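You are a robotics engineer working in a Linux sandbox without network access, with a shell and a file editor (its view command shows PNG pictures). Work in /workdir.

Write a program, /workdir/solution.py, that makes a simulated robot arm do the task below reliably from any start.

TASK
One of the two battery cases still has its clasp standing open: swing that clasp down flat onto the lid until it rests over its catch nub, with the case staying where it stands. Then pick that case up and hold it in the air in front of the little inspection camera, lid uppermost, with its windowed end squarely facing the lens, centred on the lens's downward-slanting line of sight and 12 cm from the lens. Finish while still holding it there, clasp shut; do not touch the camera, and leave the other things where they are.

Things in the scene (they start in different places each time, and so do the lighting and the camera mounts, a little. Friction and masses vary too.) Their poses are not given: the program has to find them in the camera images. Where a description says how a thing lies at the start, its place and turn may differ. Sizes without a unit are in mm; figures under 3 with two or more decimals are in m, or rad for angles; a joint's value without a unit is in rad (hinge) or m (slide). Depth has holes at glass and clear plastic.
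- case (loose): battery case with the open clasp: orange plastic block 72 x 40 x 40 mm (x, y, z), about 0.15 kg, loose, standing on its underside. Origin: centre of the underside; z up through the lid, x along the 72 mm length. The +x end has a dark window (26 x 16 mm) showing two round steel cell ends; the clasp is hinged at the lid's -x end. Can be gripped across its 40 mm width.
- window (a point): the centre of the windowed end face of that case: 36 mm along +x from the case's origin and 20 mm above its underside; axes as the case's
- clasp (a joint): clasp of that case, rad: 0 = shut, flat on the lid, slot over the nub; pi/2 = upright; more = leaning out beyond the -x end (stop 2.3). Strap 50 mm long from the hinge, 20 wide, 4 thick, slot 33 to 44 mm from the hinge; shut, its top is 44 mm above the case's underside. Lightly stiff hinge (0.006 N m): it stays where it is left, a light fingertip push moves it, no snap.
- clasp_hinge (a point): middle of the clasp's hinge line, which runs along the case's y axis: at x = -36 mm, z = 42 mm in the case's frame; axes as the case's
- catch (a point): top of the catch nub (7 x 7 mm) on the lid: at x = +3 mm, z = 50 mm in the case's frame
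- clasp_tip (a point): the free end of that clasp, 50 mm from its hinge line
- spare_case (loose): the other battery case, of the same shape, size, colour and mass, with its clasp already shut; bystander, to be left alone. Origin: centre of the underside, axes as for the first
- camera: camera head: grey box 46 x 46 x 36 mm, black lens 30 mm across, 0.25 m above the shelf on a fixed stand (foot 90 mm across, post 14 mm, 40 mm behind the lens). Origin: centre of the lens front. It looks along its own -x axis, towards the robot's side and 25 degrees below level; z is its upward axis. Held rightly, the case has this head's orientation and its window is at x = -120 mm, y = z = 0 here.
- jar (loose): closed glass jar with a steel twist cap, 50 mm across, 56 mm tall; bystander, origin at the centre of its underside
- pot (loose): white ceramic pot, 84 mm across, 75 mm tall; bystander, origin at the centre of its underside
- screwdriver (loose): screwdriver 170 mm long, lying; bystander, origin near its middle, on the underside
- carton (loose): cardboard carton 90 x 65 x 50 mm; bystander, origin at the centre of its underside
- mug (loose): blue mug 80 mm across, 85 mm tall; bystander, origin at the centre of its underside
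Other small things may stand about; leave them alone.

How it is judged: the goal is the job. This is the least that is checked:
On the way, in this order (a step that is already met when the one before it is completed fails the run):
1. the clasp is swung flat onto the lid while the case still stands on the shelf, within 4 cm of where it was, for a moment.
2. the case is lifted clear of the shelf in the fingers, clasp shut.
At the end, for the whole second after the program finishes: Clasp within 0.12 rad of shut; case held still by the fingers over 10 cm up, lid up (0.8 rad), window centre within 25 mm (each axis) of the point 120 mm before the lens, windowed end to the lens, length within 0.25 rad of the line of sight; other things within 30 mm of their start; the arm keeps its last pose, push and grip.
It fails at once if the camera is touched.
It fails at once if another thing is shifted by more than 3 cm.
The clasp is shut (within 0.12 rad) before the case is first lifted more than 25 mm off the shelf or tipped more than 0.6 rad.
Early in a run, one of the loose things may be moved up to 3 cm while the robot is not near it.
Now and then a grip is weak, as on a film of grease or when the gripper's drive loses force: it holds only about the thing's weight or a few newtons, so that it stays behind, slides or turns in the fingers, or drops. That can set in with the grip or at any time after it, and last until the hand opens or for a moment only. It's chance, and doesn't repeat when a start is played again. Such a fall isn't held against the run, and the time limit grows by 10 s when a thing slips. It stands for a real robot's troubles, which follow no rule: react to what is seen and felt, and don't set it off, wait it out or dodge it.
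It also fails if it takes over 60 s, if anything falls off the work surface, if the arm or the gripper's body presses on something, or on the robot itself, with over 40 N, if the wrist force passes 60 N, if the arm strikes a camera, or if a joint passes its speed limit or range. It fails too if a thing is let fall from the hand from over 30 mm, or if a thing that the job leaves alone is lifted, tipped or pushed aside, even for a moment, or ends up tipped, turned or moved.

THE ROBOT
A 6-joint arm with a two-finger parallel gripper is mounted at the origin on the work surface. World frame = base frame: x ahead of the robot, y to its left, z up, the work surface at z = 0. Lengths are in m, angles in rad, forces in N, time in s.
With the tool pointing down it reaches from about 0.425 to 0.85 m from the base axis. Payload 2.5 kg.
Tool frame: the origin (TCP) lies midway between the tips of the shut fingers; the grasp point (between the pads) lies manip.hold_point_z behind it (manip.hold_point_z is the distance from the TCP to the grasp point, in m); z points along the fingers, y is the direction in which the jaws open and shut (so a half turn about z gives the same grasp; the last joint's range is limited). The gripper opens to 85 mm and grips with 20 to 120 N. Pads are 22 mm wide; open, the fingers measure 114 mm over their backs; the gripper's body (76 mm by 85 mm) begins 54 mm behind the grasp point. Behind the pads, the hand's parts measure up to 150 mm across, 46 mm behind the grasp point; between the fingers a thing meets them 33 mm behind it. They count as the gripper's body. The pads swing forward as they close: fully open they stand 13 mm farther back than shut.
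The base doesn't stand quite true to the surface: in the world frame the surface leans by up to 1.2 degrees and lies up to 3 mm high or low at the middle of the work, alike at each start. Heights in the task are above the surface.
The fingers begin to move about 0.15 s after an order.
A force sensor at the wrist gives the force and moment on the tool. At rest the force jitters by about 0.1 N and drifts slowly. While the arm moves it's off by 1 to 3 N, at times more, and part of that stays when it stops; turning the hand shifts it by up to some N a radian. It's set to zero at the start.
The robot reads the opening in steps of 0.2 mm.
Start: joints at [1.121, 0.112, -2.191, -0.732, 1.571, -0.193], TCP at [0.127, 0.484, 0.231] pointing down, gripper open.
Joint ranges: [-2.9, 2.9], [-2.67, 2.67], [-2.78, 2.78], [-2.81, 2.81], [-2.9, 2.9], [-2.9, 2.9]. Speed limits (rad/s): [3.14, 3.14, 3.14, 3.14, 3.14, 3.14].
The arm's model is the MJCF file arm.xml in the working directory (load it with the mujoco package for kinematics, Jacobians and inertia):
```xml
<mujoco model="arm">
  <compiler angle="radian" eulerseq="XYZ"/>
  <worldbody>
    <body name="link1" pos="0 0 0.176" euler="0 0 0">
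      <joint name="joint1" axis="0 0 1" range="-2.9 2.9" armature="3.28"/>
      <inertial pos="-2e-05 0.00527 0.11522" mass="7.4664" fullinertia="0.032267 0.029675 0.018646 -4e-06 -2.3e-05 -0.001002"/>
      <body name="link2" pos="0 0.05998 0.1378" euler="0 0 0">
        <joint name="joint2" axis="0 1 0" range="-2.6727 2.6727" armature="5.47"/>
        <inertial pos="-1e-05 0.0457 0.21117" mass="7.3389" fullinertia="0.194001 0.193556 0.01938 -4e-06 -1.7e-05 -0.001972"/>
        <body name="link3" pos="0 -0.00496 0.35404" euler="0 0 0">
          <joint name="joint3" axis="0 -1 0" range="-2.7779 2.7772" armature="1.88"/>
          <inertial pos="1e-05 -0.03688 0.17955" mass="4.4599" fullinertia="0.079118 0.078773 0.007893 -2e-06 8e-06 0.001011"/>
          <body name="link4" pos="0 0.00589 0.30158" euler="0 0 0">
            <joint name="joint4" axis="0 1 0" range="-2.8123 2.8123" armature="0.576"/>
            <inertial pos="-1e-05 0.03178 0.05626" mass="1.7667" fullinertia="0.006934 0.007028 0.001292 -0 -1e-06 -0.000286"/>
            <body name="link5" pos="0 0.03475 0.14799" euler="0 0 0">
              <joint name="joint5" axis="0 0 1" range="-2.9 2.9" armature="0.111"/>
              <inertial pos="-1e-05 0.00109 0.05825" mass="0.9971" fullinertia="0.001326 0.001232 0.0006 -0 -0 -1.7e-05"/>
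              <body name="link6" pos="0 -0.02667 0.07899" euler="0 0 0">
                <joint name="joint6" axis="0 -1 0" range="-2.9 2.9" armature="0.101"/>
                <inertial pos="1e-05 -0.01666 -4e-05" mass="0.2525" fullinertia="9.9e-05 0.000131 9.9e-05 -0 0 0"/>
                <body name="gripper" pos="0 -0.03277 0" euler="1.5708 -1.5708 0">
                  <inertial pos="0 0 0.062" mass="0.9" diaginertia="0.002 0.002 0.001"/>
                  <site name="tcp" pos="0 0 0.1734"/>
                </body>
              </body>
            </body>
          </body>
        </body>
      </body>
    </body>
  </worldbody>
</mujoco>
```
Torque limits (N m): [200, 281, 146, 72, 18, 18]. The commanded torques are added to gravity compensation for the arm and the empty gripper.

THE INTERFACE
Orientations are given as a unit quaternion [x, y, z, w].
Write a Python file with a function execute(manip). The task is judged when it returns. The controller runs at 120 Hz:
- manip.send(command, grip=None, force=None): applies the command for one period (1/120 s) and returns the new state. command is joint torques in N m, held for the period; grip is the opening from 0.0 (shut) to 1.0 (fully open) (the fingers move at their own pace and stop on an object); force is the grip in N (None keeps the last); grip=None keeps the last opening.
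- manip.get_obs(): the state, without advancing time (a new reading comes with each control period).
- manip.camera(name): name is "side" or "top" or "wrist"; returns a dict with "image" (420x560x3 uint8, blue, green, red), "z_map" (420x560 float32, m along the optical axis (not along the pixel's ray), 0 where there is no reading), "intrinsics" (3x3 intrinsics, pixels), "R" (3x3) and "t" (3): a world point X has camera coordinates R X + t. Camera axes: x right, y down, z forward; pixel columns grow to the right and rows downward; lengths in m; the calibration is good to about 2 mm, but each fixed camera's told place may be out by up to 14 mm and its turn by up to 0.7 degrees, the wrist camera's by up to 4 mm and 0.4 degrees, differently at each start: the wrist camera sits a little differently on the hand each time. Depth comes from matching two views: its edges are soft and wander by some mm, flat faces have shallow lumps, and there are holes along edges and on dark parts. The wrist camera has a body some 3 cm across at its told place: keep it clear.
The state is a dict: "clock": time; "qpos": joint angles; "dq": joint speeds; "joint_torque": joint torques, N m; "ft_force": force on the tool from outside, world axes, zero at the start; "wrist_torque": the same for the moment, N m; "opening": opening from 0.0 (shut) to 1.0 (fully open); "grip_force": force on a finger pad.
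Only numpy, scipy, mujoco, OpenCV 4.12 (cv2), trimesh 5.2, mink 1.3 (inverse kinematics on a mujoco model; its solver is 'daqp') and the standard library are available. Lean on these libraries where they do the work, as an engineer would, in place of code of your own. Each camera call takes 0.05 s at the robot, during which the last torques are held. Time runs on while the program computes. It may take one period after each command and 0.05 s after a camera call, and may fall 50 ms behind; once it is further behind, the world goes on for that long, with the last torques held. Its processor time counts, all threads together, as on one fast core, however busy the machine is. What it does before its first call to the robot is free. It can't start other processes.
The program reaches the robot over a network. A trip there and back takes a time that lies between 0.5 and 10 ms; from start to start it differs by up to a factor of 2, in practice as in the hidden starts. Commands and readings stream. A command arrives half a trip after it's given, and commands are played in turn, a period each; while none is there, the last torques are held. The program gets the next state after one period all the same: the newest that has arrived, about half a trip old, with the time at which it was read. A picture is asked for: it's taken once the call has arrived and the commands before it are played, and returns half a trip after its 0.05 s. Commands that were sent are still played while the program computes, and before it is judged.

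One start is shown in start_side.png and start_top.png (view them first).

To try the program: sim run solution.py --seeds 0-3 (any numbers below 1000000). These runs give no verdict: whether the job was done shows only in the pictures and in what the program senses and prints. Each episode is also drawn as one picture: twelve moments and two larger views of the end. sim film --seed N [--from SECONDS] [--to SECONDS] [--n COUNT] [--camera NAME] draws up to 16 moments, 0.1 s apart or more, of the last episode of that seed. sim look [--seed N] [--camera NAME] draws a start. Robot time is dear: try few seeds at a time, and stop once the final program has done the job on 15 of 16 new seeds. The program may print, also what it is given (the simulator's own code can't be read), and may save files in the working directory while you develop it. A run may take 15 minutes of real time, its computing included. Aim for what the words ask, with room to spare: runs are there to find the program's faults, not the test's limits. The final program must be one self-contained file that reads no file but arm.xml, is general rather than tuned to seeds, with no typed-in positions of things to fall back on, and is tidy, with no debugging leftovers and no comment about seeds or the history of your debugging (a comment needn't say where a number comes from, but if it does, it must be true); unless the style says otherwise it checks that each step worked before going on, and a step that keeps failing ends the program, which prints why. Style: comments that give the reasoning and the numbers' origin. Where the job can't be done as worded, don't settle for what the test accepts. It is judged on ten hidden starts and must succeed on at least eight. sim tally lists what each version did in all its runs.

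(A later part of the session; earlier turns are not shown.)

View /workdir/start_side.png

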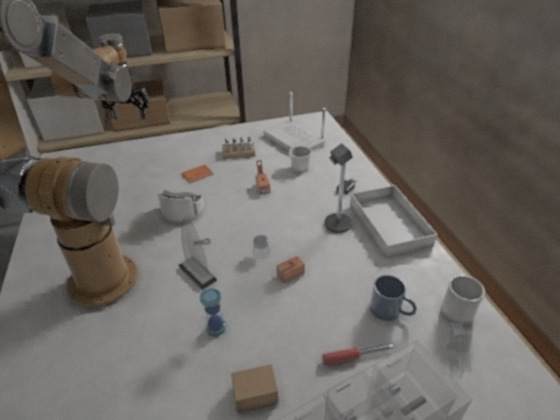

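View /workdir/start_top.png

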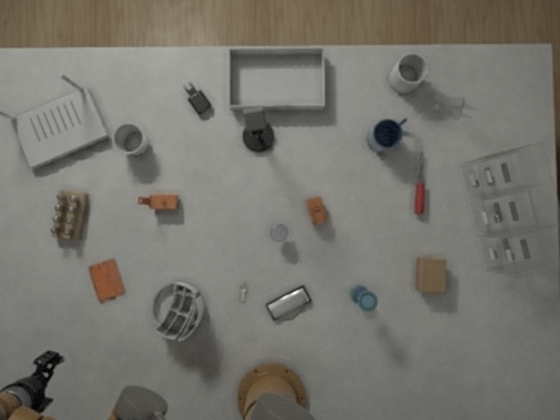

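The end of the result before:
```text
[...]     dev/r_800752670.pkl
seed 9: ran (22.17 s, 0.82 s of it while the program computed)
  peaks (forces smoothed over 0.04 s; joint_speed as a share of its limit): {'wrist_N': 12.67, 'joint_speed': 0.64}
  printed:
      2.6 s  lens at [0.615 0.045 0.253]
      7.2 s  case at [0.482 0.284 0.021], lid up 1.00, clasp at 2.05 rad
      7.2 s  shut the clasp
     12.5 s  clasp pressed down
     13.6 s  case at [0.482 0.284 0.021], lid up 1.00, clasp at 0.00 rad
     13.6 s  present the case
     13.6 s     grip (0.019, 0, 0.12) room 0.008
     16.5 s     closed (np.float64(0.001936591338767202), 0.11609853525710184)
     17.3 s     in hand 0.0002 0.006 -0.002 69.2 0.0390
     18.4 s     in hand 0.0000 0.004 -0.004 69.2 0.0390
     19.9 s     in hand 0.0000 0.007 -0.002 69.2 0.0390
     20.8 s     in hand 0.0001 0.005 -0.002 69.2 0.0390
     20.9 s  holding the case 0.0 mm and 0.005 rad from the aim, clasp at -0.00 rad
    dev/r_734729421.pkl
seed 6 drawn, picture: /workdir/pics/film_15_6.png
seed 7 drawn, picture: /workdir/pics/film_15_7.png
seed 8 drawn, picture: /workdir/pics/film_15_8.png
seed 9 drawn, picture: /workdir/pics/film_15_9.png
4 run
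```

```bash
cd /workdir; cat > dev/sig.py <<'E'
import sys,pickle,numpy as np;sys.path.insert(0,'.')
import mujoco
L,P=pickle.load(open(sys.argv[1],'rb'));a,b,st=map(float,sys.argv[2:5])
m=mujoco.MjModel.from_xml_path('arm.xml');d=mujoco.MjData(m)
np.set_printoptions(precision=4,suppress=True,linewidth=170)
def fk(q):d.qpos[:]=q;mujoco.mj_kinematics(m,d);return d.site_xpos[0].copy()
for r in L[(L[:,0]>a)&(L[:,0]<b)][::int(st)]:print('%.2f'%r[0],fk(r[1:7]),((fk(r[1:7])-fk(r[7:13]))*1000).round(1),r[13:16].round(1),'w %.1f f %.1f cmd %.2f'%(r[19]*85,r[20],r[21]))
E
python dev/sig.py dev/r_800752670.pkl 24.4 28.5 6; echo; python dev/sig.py dev/r_800752670.pkl 8.8 11.9 10;echo; python dev/sig.py dev/r_800752670.pkl 16.2 21 12
```

View /workdir/pics/film_15_8.png

```text
24.41 [0.4927 0.177  0.0576] [-0.1 -0.1  0.5] [ 0.2  1.  -0. ] w 64.0 f 0.0 cmd 0.75
24.46 [0.4933 0.1764 0.0517] [-0.1 -0.1  0.5] [1.4 0.3 0.1] w 64.0 f 0.0 cmd 0.75
24.51 [0.4939 0.1758 0.0458] [-0.  -0.1  0.6] [ 0.6  0.7 -0.2] w 64.0 f 0.0 cmd 0.75
24.56 [0.4944 0.1751 0.0398] [-0.  -0.1  0.6] [ 0.3  0.8 -0.3] w 64.0 f 0.0 cmd 0.75
24.61 [0.495  0.1745 0.0339] [-0.  -0.1  0.5] [ 1.6  1.3 -0.4] w 64.0 f 0.0 cmd 0.75
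24.66 [0.4953 0.1739 0.0282] [-0.2 -0.3  0.2] [ 1.2  0.3 -1.2] w 64.0 f 0.0 cmd 0.75
24.71 [0.4956 0.1734 0.0242] [-0.3 -0.3  0.2] [ 0.9  0.2 -1.4] w 64.0 f 0.0 cmd 0.75
24.76 [0.496  0.1733 0.0222] [ 0.  -0.1  0.6] [ 0.3  0.4 -0.7] w 64.0 f 0.0 cmd 0.75
24.81 [0.4962 0.1733 0.0215] [ 0.1 -0.   0.7] [ 0.6  0.6 -0.1] w 64.0 f 0.0 cmd 0.75
24.86 [0.496  0.1734 0.0212] [-0.   0.   0.5] [0.7 0.5 0.2] w 64.0 f 0.0 cmd 0.75
24.91 [0.496  0.1734 0.021 ] [-0.1  0.   0.3] [0.8 0.7 0.4] w 64.0 f 0.0 cmd 0.00
24.96 [0.4958 0.1733 0.0207] [-0.2 -0.   0. ] [1.  0.7 0.1] w 64.0 f 0.0 cmd 0.00
25.01 [0.4957 0.1733 0.0206] [-0.3 -0.1 -0.1] [0.7 0.7 0.1] w 64.0 f 0.0 cmd 0.00
25.06 [0.4958 0.1732 0.0206] [-0.2 -0.1 -0. ] [1.1 0.8 0.2] w 59.3 f 0.0 cmd 0.00
25.11 [0.4958 0.1732 0.0206] [-0.2 -0.2 -0.1] [ 1.1  0.6 -0.1] w 52.2 f 0.0 cmd 0.00
25.16 [0.4957 0.1735 0.0206] [-0.3  0.1 -0.1] [-0.   3.3  0.4] w 44.8 f 0.6 cmd 0.00
25.21 [0.4962 0.1737 0.0214] [0.1 0.3 0.7] [-0.1  1.2  2.4] w 39.0 f 69.0 cmd 0.00
25.26 [0.4963 0.1736 0.0213] [0.3 0.3 0.6] [-2.9  1.1 11. ] w 39.0 f 70.3 cmd 0.00
25.31 [0.4963 0.1736 0.0213] [0.3 0.3 0.6] [-3.2  1.2 10.5] w 39.0 f 70.3 cmd 0.00
25.36 [0.4963 0.1736 0.0213] [0.3 0.3 0.6] [-3.3  1.1 10.5] w 39.0 f 70.3 cmd 0.00
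25.41 [0.4961 0.1739 0.021 ] [0.1 0.6 0.3] [1.2 0.8 4.4] w 38.3 f 78.6 cmd 0.00
25.46 [0.4961 0.1736 0.0207] [ 0.1  0.3 -0. ] [1.5 1.5 1.3] w 39.3 f 34.9 cmd 0.00
25.57 [0.4958 0.1734 0.0204] [-0.2  0.1 -0.4] [0.8 0.8 0.1] w 39.7 f 3.7 cmd 0.00
25.62 [0.4958 0.1735 0.0205] [-0.3  0.1 -0.4] [ 0.4  1.1 -0.8] w 39.7 f 3.5 cmd 0.00
25.68 [0.4962 0.1736 0.0213] [0.1 0.3 0.2] [0.6 0.9 0.2] w 39.7 f 3.4 cmd 0.00
25.73 [0.4963 0.1736 0.0214] [0.3 0.3 0.2] [0.7 0.9 0.4] w 39.7 f 3.3 cmd 0.00
25.77 [0.4962 0.1735 0.0212] [0.1 0.2 0.1] [ 0.6  0.8 -0.2] w 39.7 f 3.2 cmd 0.00
25.82 [0.4962 0.1735 0.0213] [0.1 0.2 0.1] [ 0.6  0.7 -0.2] w 39.7 f 3.2 cmd 0.00
25.88 [0.4962 0.1735 0.0212] [0.1 0.2 0.1] [ 0.6  0.7 -0.1] w 39.7 f 3.2 cmd 0.00
25.93 [0.4962 0.1735 0.0212] [0.1 0.2 0.1] [ 0.4  0.9 -0.2] w 39.7 f 3.2 cmd 0.00
25.98 [0.4962 0.1735 0.0212] [0.1 0.2 0.3] [0.5 0.6 0.8] w 39.7 f 3.2 cmd 0.00
26.02 [0.496  0.1734 0.0205] [-0.   0.   0.1] [1.6 0.3 0.5] w 39.7 f 3.3 cmd 0.00
26.07 [0.4959 0.1732 0.0196] [-0.2 -0.2 -0.1] [ 1.2 -0.1  0.3] w 39.7 f 3.4 cmd 0.00
26.12 [0.4959 0.1731 0.019 ] [-0.1 -0.2 -0.1] [0.9 0.1 0.3] w 39.7 f 3.4 cmd 0.00
26.18 [0.496  0.1731 0.0188] [-0.1 -0.2  0. ] [ 1.  -0.   0.6] w 39.7 f 3.5 cmd 0.00
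26.23 [0.4959 0.1731 0.0187] [-0.1 -0.3  0. ] [1.1 0.  0.2] w 39.7 f 3.4 cmd 0.00
26.27 [0.4959 0.1731 0.0187] [-0.1 -0.2  0.1] [ 1.2 -0.1  0.2] w 39.7 f 3.4 cmd 0.75
26.32 [0.4959 0.1732 0.0187] [-0.2 -0.1  0. ] [1.  0.2 0.2] w 39.7 f 3.4 cmd 0.75
26.38 [0.4959 0.1732 0.0187] [-0.1 -0.1  0.1] [ 1.2 -0.   0. ] w 39.7 f 3.4 cmd 0.75
26.43 [0.4958 0.1733 0.0187] [-0.2 -0.   0. ] [1.  0.9 0.1] w 41.1 f 0.0 cmd 0.75
26.48 [0.4957 0.1734 0.0186] [-0.3  0.  -0.1] [ 0.8  0.4 -0. ] w 48.0 f 0.1 cmd 0.75
26.52 [0.4958 0.1734 0.0187] [-0.3  0.1 -0. ] [0.9 0.8 0.1] w 55.4 f 0.0 cmd 0.75
26.57 [0.4958 0.1734 0.0187] [-0.3  0.1  0. ] [0.6 0.8 0.2] w 62.6 f 0.0 cmd 0.75
26.62 [0.4958 0.1734 0.0187] [-0.3  0.1 -0. ] [0.9 0.8 0.1] w 64.0 f 0.0 cmd 0.75
26.68 [0.4957 0.1734 0.0185] [-0.4  0.  -0.2] [0.8 0.8 0. ] w 64.0 f 0.0 cmd 0.75
26.73 [0.4957 0.1734 0.0185] [-0.4  0.1 -0.2] [0.8 0.7 0.1] w 64.0 f 0.0 cmd 0.75
26.77 [0.4957 0.1734 0.0186] [-0.3 -0.  -0.6] [ 0.6  0.6 -0.5] w 64.0 f 0.0 cmd 0.75
26.82 [0.4958 0.1737 0.0202] [-0.1  0.1 -0.7] [ 1.2  0.8 -1.3] w 64.0 f 0.0 cmd 0.75
26.88 [0.496  0.1744 0.0246] [ 0.4  0.5 -0. ] [ 0.7  1.4 -0.4] w 64.0 f 0.0 cmd 0.75
26.93 [0.4957 0.1752 0.0307] [0.6 0.6 0.2] [ 0.5  1.1 -0.4] w 64.0 f 0.0 cmd 0.75
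26.98 [0.4947 0.1759 0.0382] [ 0.4  0.5 -0.1] [ 0.1  0.4 -0.6] w 64.0 f 0.0 cmd 0.75
27.02 [0.4939 0.1768 0.0473] [ 0.4  0.5 -0.3] [ 0.1  0.9 -0.3] w 64.0 f 0.0 cmd 0.75
27.07 [0.4932 0.1778 0.0572] [ 0.6  0.5 -0.3] [ 1.3 -0.5  0.6] w 64.0 f 0.0 cmd 0.75
27.12 [0.4922 0.1785 0.0665] [ 0.4  0.1 -0.8] [1.9 0.7 0.6] w 64.0 f 0.0 cmd 0.75
27.18 [0.4909 0.1793 0.076 ] [ 0.1 -0.1 -1.3] [ 1.1  0.4 -0.1] w 64.0 f 0.0 cmd 0.75
27.23 [0.4902 0.1804 0.0861] [ 0.2 -0.  -1. ] [1.5 0.6 0.3] w 64.0 f 0.0 cmd 0.75
27.27 [0.4896 0.1814 0.096 ] [ 0.4  0.  -0.6] [0.9 1.3 0.7] w 64.0 f 0.0 cmd 0.75
27.32 [0.489  0.1824 0.1043] [ 0.5  0.1 -0.5] [1.6 1.5 1. ] w 64.0 f 0.0 cmd 0.75
27.38 [0.4883 0.1829 0.1102] [ 0.3 -0.  -0.8] [1.3 0.4 0.3] w 64.0 f 0.0 cmd 0.75
27.43 [0.4877 0.1833 0.1143] [ 0.1 -0.1 -0.8] [0.8 1.  1.1] w 64.0 f 0.0 cmd 0.75
27.48 [0.4874 0.1834 0.1164] [ 0.  -0.1 -0.7] [0.6 1.1 1. ] w 64.0 f 0.0 cmd 0.75
27.52 [0.4872 0.1833 0.1171] [-0.1 -0.3 -0.6] [0.9 0.4 0.3] w 64.0 f 0.0 cmd 0.75
27.57 [0.4872 0.1833 0.1173] [-0.1 -0.3 -0.5] [ 0.7  0.5 -0. ] w 64.0 f 0.0 cmd 0.75
27.62 [0.4873 0.1833 0.1176] [-0.  -0.3 -0.2] [ 0.9  0.7 -0.2] w 64.0 f 0.0 cmd 0.75
27.68 [0.4873 0.1833 0.1182] [ 0.  -0.3  0.1] [0.9 0.8 0.2] w 64.0 f 0.0 cmd 0.75
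27.73 [0.4872 0.1833 0.1189] [-0.2 -0.3  0.2] [ 0.6  0.6 -0.2] w 64.0 f 0.0 cmd 0.75
27.77 [0.487  0.1833 0.1199] [-0.3 -0.3 -0. ] [ 0.6  0.9 -0.2] w 64.0 f 0.0 cmd 0.75
27.82 [0.4872 0.1834 0.1216] [-0.2 -0.2 -0. ] [ 1.2  0.9 -0.5] w 64.0 f 0.0 cmd 0.75
27.88 [0.4875 0.1836 0.1239] [ 0.  -0.1  0.1] [0.6 0.8 0.1] w 64.0 f 0.0 cmd 0.75
27.93 [0.4875 0.1836 0.1264] [ 0.1 -0.   0.1] [0.5 0.6 0.5] w 64.0 f 0.0 cmd 0.75
27.98 [0.4875 0.1836 0.129 ] [ 0.  -0.  -0.1] [ 0.5  0.6 -0.2] w 64.0 f 0.0 cmd 0.75
28.02 [0.4875 0.1836 0.1317] [ 0.1 -0.  -0.1] [0.5 0.9 0.1] w 64.0 f 0.0 cmd 0.75
28.07 [0.4875 0.1836 0.1342] [ 0.1 -0.  -0.1] [0.5 0.5 0.5] w 64.0 f 0.0 cmd 0.75
28.12 [0.4874 0.1836 0.1362] [ 0.  -0.  -0.2] [0.4 0.4 0.2] w 64.0 f 0.0 cmd 0.75
28.18 [0.4873 0.1836 0.1378] [-0.  -0.  -0.2] [0.6 0.5 0.7] w 64.0 f 0.0 cmd 0.75
28.23 [0.4872 0.1836 0.1389] [-0.1 -0.  -0.3] [0.4 0.4 0.2] w 64.0 f 0.0 cmd 0.75
28.27 [0.4871 0.1835 0.1395] [-0.2 -0.1 -0.3] [0.8 0.7 0.1] w 64.0 f 0.0 cmd 0.75
28.32 [0.487  0.1835 0.1397] [-0.3 -0.1 -0.3] [ 0.8  0.5 -0. ] w 64.0 f 0.0 cmd 0.75
28.38 [0.4871 0.1835 0.1397] [-0.2 -0.1 -0.3] [0.7 0.7 0. ] w 64.0 f 0.0 cmd 0.75
28.43 [0.487  0.1835 0.1396] [-0.3 -0.1 -0.4] [ 0.7  0.5 -0.3] w 64.0 f 0.0 cmd 1.00
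28.48 [0.4871 0.1835 0.1397] [-0.2 -0.  -0.3] [ 0.6  0.7 -0.3] w 64.0 f 0.0 cmd 1.00

8.81 [0.4873 0.2328 0.0801] [-0.3 -0.1  0.1] [ 0.7  1.5 -1.2] w 0.0 f 0.0 cmd 0.00
8.89 [0.4879 0.233  0.078 ] [0.3 0.1 0.8] [ 0.9  1.2 -0.2] w 0.0 f 0.0 cmd 0.00
8.97 [0.4879 0.233  0.0776] [0.3 0.2 0.6] [0.7 1.1 0. ] w 0.0 f 0.0 cmd 0.00
9.06 [0.4873 0.2323 0.0771] [-0.3  0.6  0.2] [0.6 1.9 0.3] w 0.0 f 0.0 cmd 0.00
9.14 [0.4874 0.2279 0.0765] [-0.3  0.  -0.2] [0.8 0.5 0.3] w 0.0 f 0.0 cmd 0.00
9.22 [0.4876 0.2231 0.076 ] [-0.2  0.2 -0.1] [ 0.2  1.1 -0.2] w 0.0 f 0.0 cmd 0.00
9.31 [0.4878 0.2185 0.0748] [-0.1  0.4 -0.2] [0.6 1.5 0.5] w 0.0 f 0.1 cmd 0.00
9.39 [0.4879 0.2137 0.0728] [-0.1  0.2 -0.2] [0.9 1.  0.4] w 0.0 f 0.1 cmd 0.00
9.47 [0.4881 0.2094 0.0703] [0.  0.2 0. ] [ 0.1  1.7 -0.2] w 0.0 f 0.1 cmd 0.00
9.56 [0.4882 0.2056 0.067 ] [ 0.  -0.   0.1] [0.1 1.2 0.5] w 0.0 f 0.1 cmd 0.00
9.64 [0.4883 0.2025 0.0631] [ 0.  -0.1  0.2] [0.2 0.7 0.4] w 0.0 f 0.1 cmd 0.00
9.72 [0.4885 0.2002 0.0587] [ 0.  -0.1  0.2] [0.1 0.9 0.9] w 0.0 f 0.1 cmd 0.00
9.81 [0.4885 0.1979 0.0548] [-0.  -0.4  0. ] [0.9 0.4 0.1] w 0.0 f 0.1 cmd 0.00
9.89 [0.4888 0.1976 0.0539] [ 0.3 -0.1  0.5] [0.6 0.9 0.1] w 0.0 f 0.0 cmd 0.00
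9.97 [0.4889 0.1976 0.0539] [ 0.3 -0.   0.5] [0.4 1.  0. ] w 0.0 f 0.0 cmd 0.00
10.06 [0.4888 0.1976 0.0537] [ 0.2 -0.   0.3] [0.4 1.2 0.1] w 0.0 f 0.1 cmd 0.00
10.14 [0.4887 0.1976 0.053 ] [ 0.1 -0.   0. ] [0.7 1.2 0.8] w 0.0 f 0.1 cmd 0.00
10.22 [0.4884 0.1974 0.0517] [-0.2 -0.2 -0.4] [0.4 0.9 0.1] w 0.0 f 0.1 cmd 0.00
10.31 [0.4885 0.1974 0.051 ] [-0.1 -0.3 -0.1] [0.7 1.1 0.5] w 0.0 f 0.1 cmd 0.00
10.39 [0.4883 0.1972 0.0499] [-0.3 -0.4 -0.2] [0.6 1.4 0.3] w 0.0 f 0.1 cmd 0.00
10.47 [0.4883 0.1973 0.0489] [-0.3 -0.4 -0.2] [0.4 1.1 0.2] w 0.0 f 0.1 cmd 0.00
10.56 [0.4884 0.1973 0.048 ] [-0.2 -0.4 -0.1] [0.4 0.9 0.2] w 0.0 f 0.1 cmd 0.00
10.64 [0.4885 0.1973 0.047 ] [-0.1 -0.4 -0.1] [0.5 0.8 0.5] w 0.0 f 0.1 cmd 0.00
10.72 [0.4887 0.1973 0.0461] [-0.  -0.3  0. ] [0.4 0.7 0.3] w 0.0 f 0.1 cmd 0.00
10.81 [0.4887 0.1973 0.0451] [ 0.  -0.3  0. ] [0.4 0.9 0.3] w 0.0 f 0.1 cmd 0.00
10.89 [0.489  0.1974 0.0445] [ 0.3 -0.3  0.1] [-2.1  0.3  6.2] w 0.0 f 3.1 cmd 0.00
10.97 [0.4889 0.1974 0.0445] [ 0.2 -0.3  0.1] [-1.9  0.2  4.6] w 0.0 f 2.2 cmd 0.00
11.06 [0.4886 0.1973 0.0448] [-0.  -0.3 -0.5] [ 0.5  0.9 -1.4] w 0.0 f 0.0 cmd 0.00
11.14 [0.489  0.1976 0.0503] [ 0.3 -0.1 -0.1] [ 0.4  1.2 -1.3] w 0.0 f 0.0 cmd 0.00
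11.22 [0.4891 0.1977 0.0613] [ 0.3  0.  -0.1] [ 0.2  1.2 -0.7] w 0.0 f 0.0 cmd 0.00
11.31 [0.4889 0.1977 0.0765] [ 0.3  0.1 -0.3] [0.1 1.4 0.8] w 0.0 f 0.0 cmd 0.00
11.39 [0.4889 0.1977 0.0926] [ 0.2  0.1 -0.8] [ 0.4  0.2 -0.2] w 0.0 f 0.0 cmd 0.00
11.47 [0.489  0.1978 0.1067] [ 0.2  0.1 -0.8] [1.2 1.1 0.9] w 0.0 f 0.0 cmd 0.00
11.56 [0.4887 0.1978 0.1152] [-0.1  0.1 -0.9] [1.  1.1 1. ] w 0.0 f 0.0 cmd 0.00
11.64 [0.4883 0.1976 0.1182] [-0.4 -0.  -0.9] [0.6 0.8 0.2] w 0.0 f 0.0 cmd 0.00
11.72 [0.4883 0.1976 0.1188] [-0.4 -0.1 -0.6] [ 0.5  1.  -0.1] w 0.0 f 0.0 cmd 1.00
11.81 [0.4885 0.1975 0.1195] [-0. -0.  0.] [0.4 1.  0. ] w 0.0 f 0.0 cmd 1.00
11.89 [0.4888 0.1964 0.1208] [ 0.9 -0.1  1. ] [1.1 1.  0.7] w 2.3 f 0.0 cmd 1.00

16.21 [0.4879 0.1761 0.021 ] [0.3 0.1 0.4] [ 0.2 -0.1  0.3] w 64.0 f 0.0 cmd 0.00
16.31 [0.4876 0.176  0.0205] [-0. -0.  0.] [ 0.1  0.1 -0.1] w 64.0 f 0.0 cmd 0.00
16.41 [0.4876 0.176  0.0205] [-0.  0.  0.] [ 0.1  0.  -0. ] w 51.0 f 0.0 cmd 0.00
16.51 [0.4879 0.1762 0.0213] [0.3 0.2 0.8] [-0.3  0.2  0.8] w 39.0 f 69.1 cmd 0.00
16.61 [0.488  0.1763 0.0211] [0.4 0.3 0.6] [-5.  -0.2 12.4] w 39.0 f 71.3 cmd 0.00
16.71 [0.4881 0.1763 0.0211] [0.5 0.3 0.6] [-6.6 -0.4 15.8] w 39.0 f 71.8 cmd 0.00
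16.87 [0.4881 0.1763 0.0211] [0.5 0.3 0.5] [-6.5 -0.5 15.8] w 39.0 f 71.9 cmd 0.00
16.97 [0.4871 0.1758 0.0217] [-0.6 -0.2 -0.9] [ 0.1  0.2 -2.4] w 39.0 f 69.2 cmd 0.00
17.07 [0.488  0.1761 0.028 ] [0.3 0.1 0.2] [0.7 0.6 0.2] w 39.0 f 69.2 cmd 0.00
17.17 [0.4874 0.176  0.0327] [-0.2  0.  -0.5] [ 0.   0.5 -0.7] w 39.0 f 69.2 cmd 0.00
17.27 [0.4877 0.176  0.0351] [ 0.1  0.  -0.3] [ 0.4  0.2 -0.5] w 39.0 f 69.2 cmd 0.00
17.37 [0.4875 0.176  0.035 ] [-0.1 -0.  -0.5] [ 0.2  0.2 -1.6] w 39.0 f 69.2 cmd 0.00
17.47 [0.4877 0.176  0.0354] [ 0.1  0.  -0.2] [ 0.3 -0.  -1.3] w 39.0 f 69.2 cmd 0.00
17.62 [0.4877 0.1761 0.0354] [ 0.   0.1 -0.2] [-0.1  0.3 -1.3] w 39.0 f 69.2 cmd 0.00
17.73 [0.4881 0.176  0.0355] [-0.2 -0.2 -0. ] [-0.1  1.  -1.2] w 39.0 f 69.2 cmd 0.00
17.82 [0.4892 0.1763 0.0354] [-0.3 -0.2 -0.1] [ 0.5  1.1 -2.3] w 39.0 f 69.2 cmd 0.00
17.93 [0.4905 0.1768 0.0355] [-0.2 -0.1 -0.1] [-0.6 -0.5 -1. ] w 39.0 f 69.2 cmd 0.00
18.02 [0.4916 0.1771 0.0355] [-0.2 -0.1 -0.1] [-0.3  0.2 -0.8] w 39.0 f 69.2 cmd 0.00
18.12 [0.4927 0.1775 0.0355] [-0.1 -0.1 -0.1] [-0.4  0.3 -1.2] w 39.0 f 69.2 cmd 0.00
18.23 [0.4933 0.1777 0.0357] [-0.1  0.1  0.1] [-0.  -0.  -1.3] w 39.0 f 69.2 cmd 0.00
18.32 [0.4935 0.1778 0.0359] [0.2 0.1 0.3] [ 0.2  0.5 -1.3] w 39.0 f 69.2 cmd 0.00
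18.43 [0.4935 0.1778 0.0359] [0.1 0.1 0.3] [-0.1  0.3 -1.2] w 39.0 f 69.2 cmd 0.00
18.52 [0.4935 0.1778 0.0343] [ 0.1  0.1 -0. ] [-0.3  0.3 -0.8] w 39.0 f 69.2 cmd 0.00
18.62 [0.493  0.1776 0.0311] [-0.5 -0.1 -0.3] [ 0.1  0.3 -1.5] w 39.0 f 69.2 cmd 0.00
18.73 [0.4935 0.1777 0.0287] [-0.  -0.   0.2] [ 0.1  0.2 -1. ] w 39.0 f 69.2 cmd 0.00
18.82 [0.4933 0.1776 0.0255] [-0.2 -0.1  0. ] [ 0.1  0.5 -1.1] w 39.0 f 69.2 cmd 0.00
18.93 [0.4934 0.1777 0.0226] [-0.  -0.   0.1] [-0.2  0.8 -1.2] w 39.0 f 69.2 cmd 0.00
19.02 [0.4937 0.1777 0.0216] [ 0.3 -0.   0.1] [-0.4  0.2 -0.1] w 39.0 f 69.1 cmd 0.75
19.12 [0.4937 0.1776 0.0215] [ 0.3 -0.1 -0. ] [-0.   0.5 -0.6] w 39.7 f 49.6 cmd 0.75
19.23 [0.4938 0.1776 0.0215] [ 0.3 -0.1  0. ] [-0.   0.4  0.2] w 53.3 f 0.0 cmd 0.75
19.32 [0.4938 0.1776 0.0216] [ 0.4 -0.1  0.2] [-0.   0.4 -0. ] w 64.0 f 0.0 cmd 0.75
19.43 [0.4939 0.1776 0.0217] [ 0.5 -0.1  0.3] [-0.3  0.5  0.2] w 64.0 f 0.0 cmd 0.75
19.52 [0.4933 0.1774 0.0231] [-0.3 -0.1 -0.2] [ 0.1  0.8 -1. ] w 64.0 f 0.0 cmd 0.75
19.62 [0.4941 0.1764 0.0321] [-0.  -0.4 -0. ] [-1.   1.3 -0.3] w 64.0 f 0.0 cmd 0.75
19.73 [0.4949 0.1751 0.0486] [ 0.  -0.2 -0.3] [-0.5  1.5  0.3] w 64.0 f 0.0 cmd 0.75
19.82 [0.4961 0.1735 0.0679] [ 0.1 -0.  -0.8] [-0.6  0.5  0.7] w 64.0 f 0.0 cmd 0.75
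19.93 [0.4967 0.1719 0.0873] [-0.3  0.  -1.3] [0.3 0.7 0.3] w 64.0 f 0.0 cmd 0.75
20.02 [0.4984 0.1704 0.1062] [ 0.4  0.1 -0.5] [0.7 0.6 1.8] w 64.0 f 0.0 cmd 0.75
20.12 [0.4984 0.1694 0.1167] [-0.3  0.1 -1. ] [-0.2  0.5  1. ] w 64.0 f 0.0 cmd 0.75
20.23 [0.4985 0.1692 0.1203] [-0.2  0.2 -0.6] [0.2 0.7 0.3] w 64.0 f 0.0 cmd 0.75
20.32 [0.4984 0.1691 0.1205] [-0.4  0.1 -0.5] [0. 0. 0.] w 64.0 f 0.0 cmd 1.00
20.43 [0.4986 0.1692 0.121 ] [-0.  0.  0.] [-0.4  0.5  0.1] w 64.0 f 0.0 cmd 1.00
20.52 [0.4982 0.1702 0.1212] [0.1 0.4 0.2] [-0.7  0.7 -0.7] w 75.5 f 0.0 cmd 1.00
20.62 [0.4972 0.1712 0.1214] [0.1 0.4 0.2] [0.4 0.2 0.2] w 85.0 f 0.0 cmd 1.00
20.73 [0.4959 0.1724 0.1216] [0.1 0.2 0.2] [0.1 0.3 0.3] w 85.0 f 0.0 cmd 1.00
20.82 [0.4946 0.1736 0.1218] [0.1 0.1 0.1] [ 0.7  0.1 -0.3] w 85.0 f 0.0 cmd 1.00
20.93 [0.4933 0.175  0.1221] [0.1 0.  0.1] [ 0.1  1.  -0.2] w 85.0 f 0.0 cmd 1.00
```

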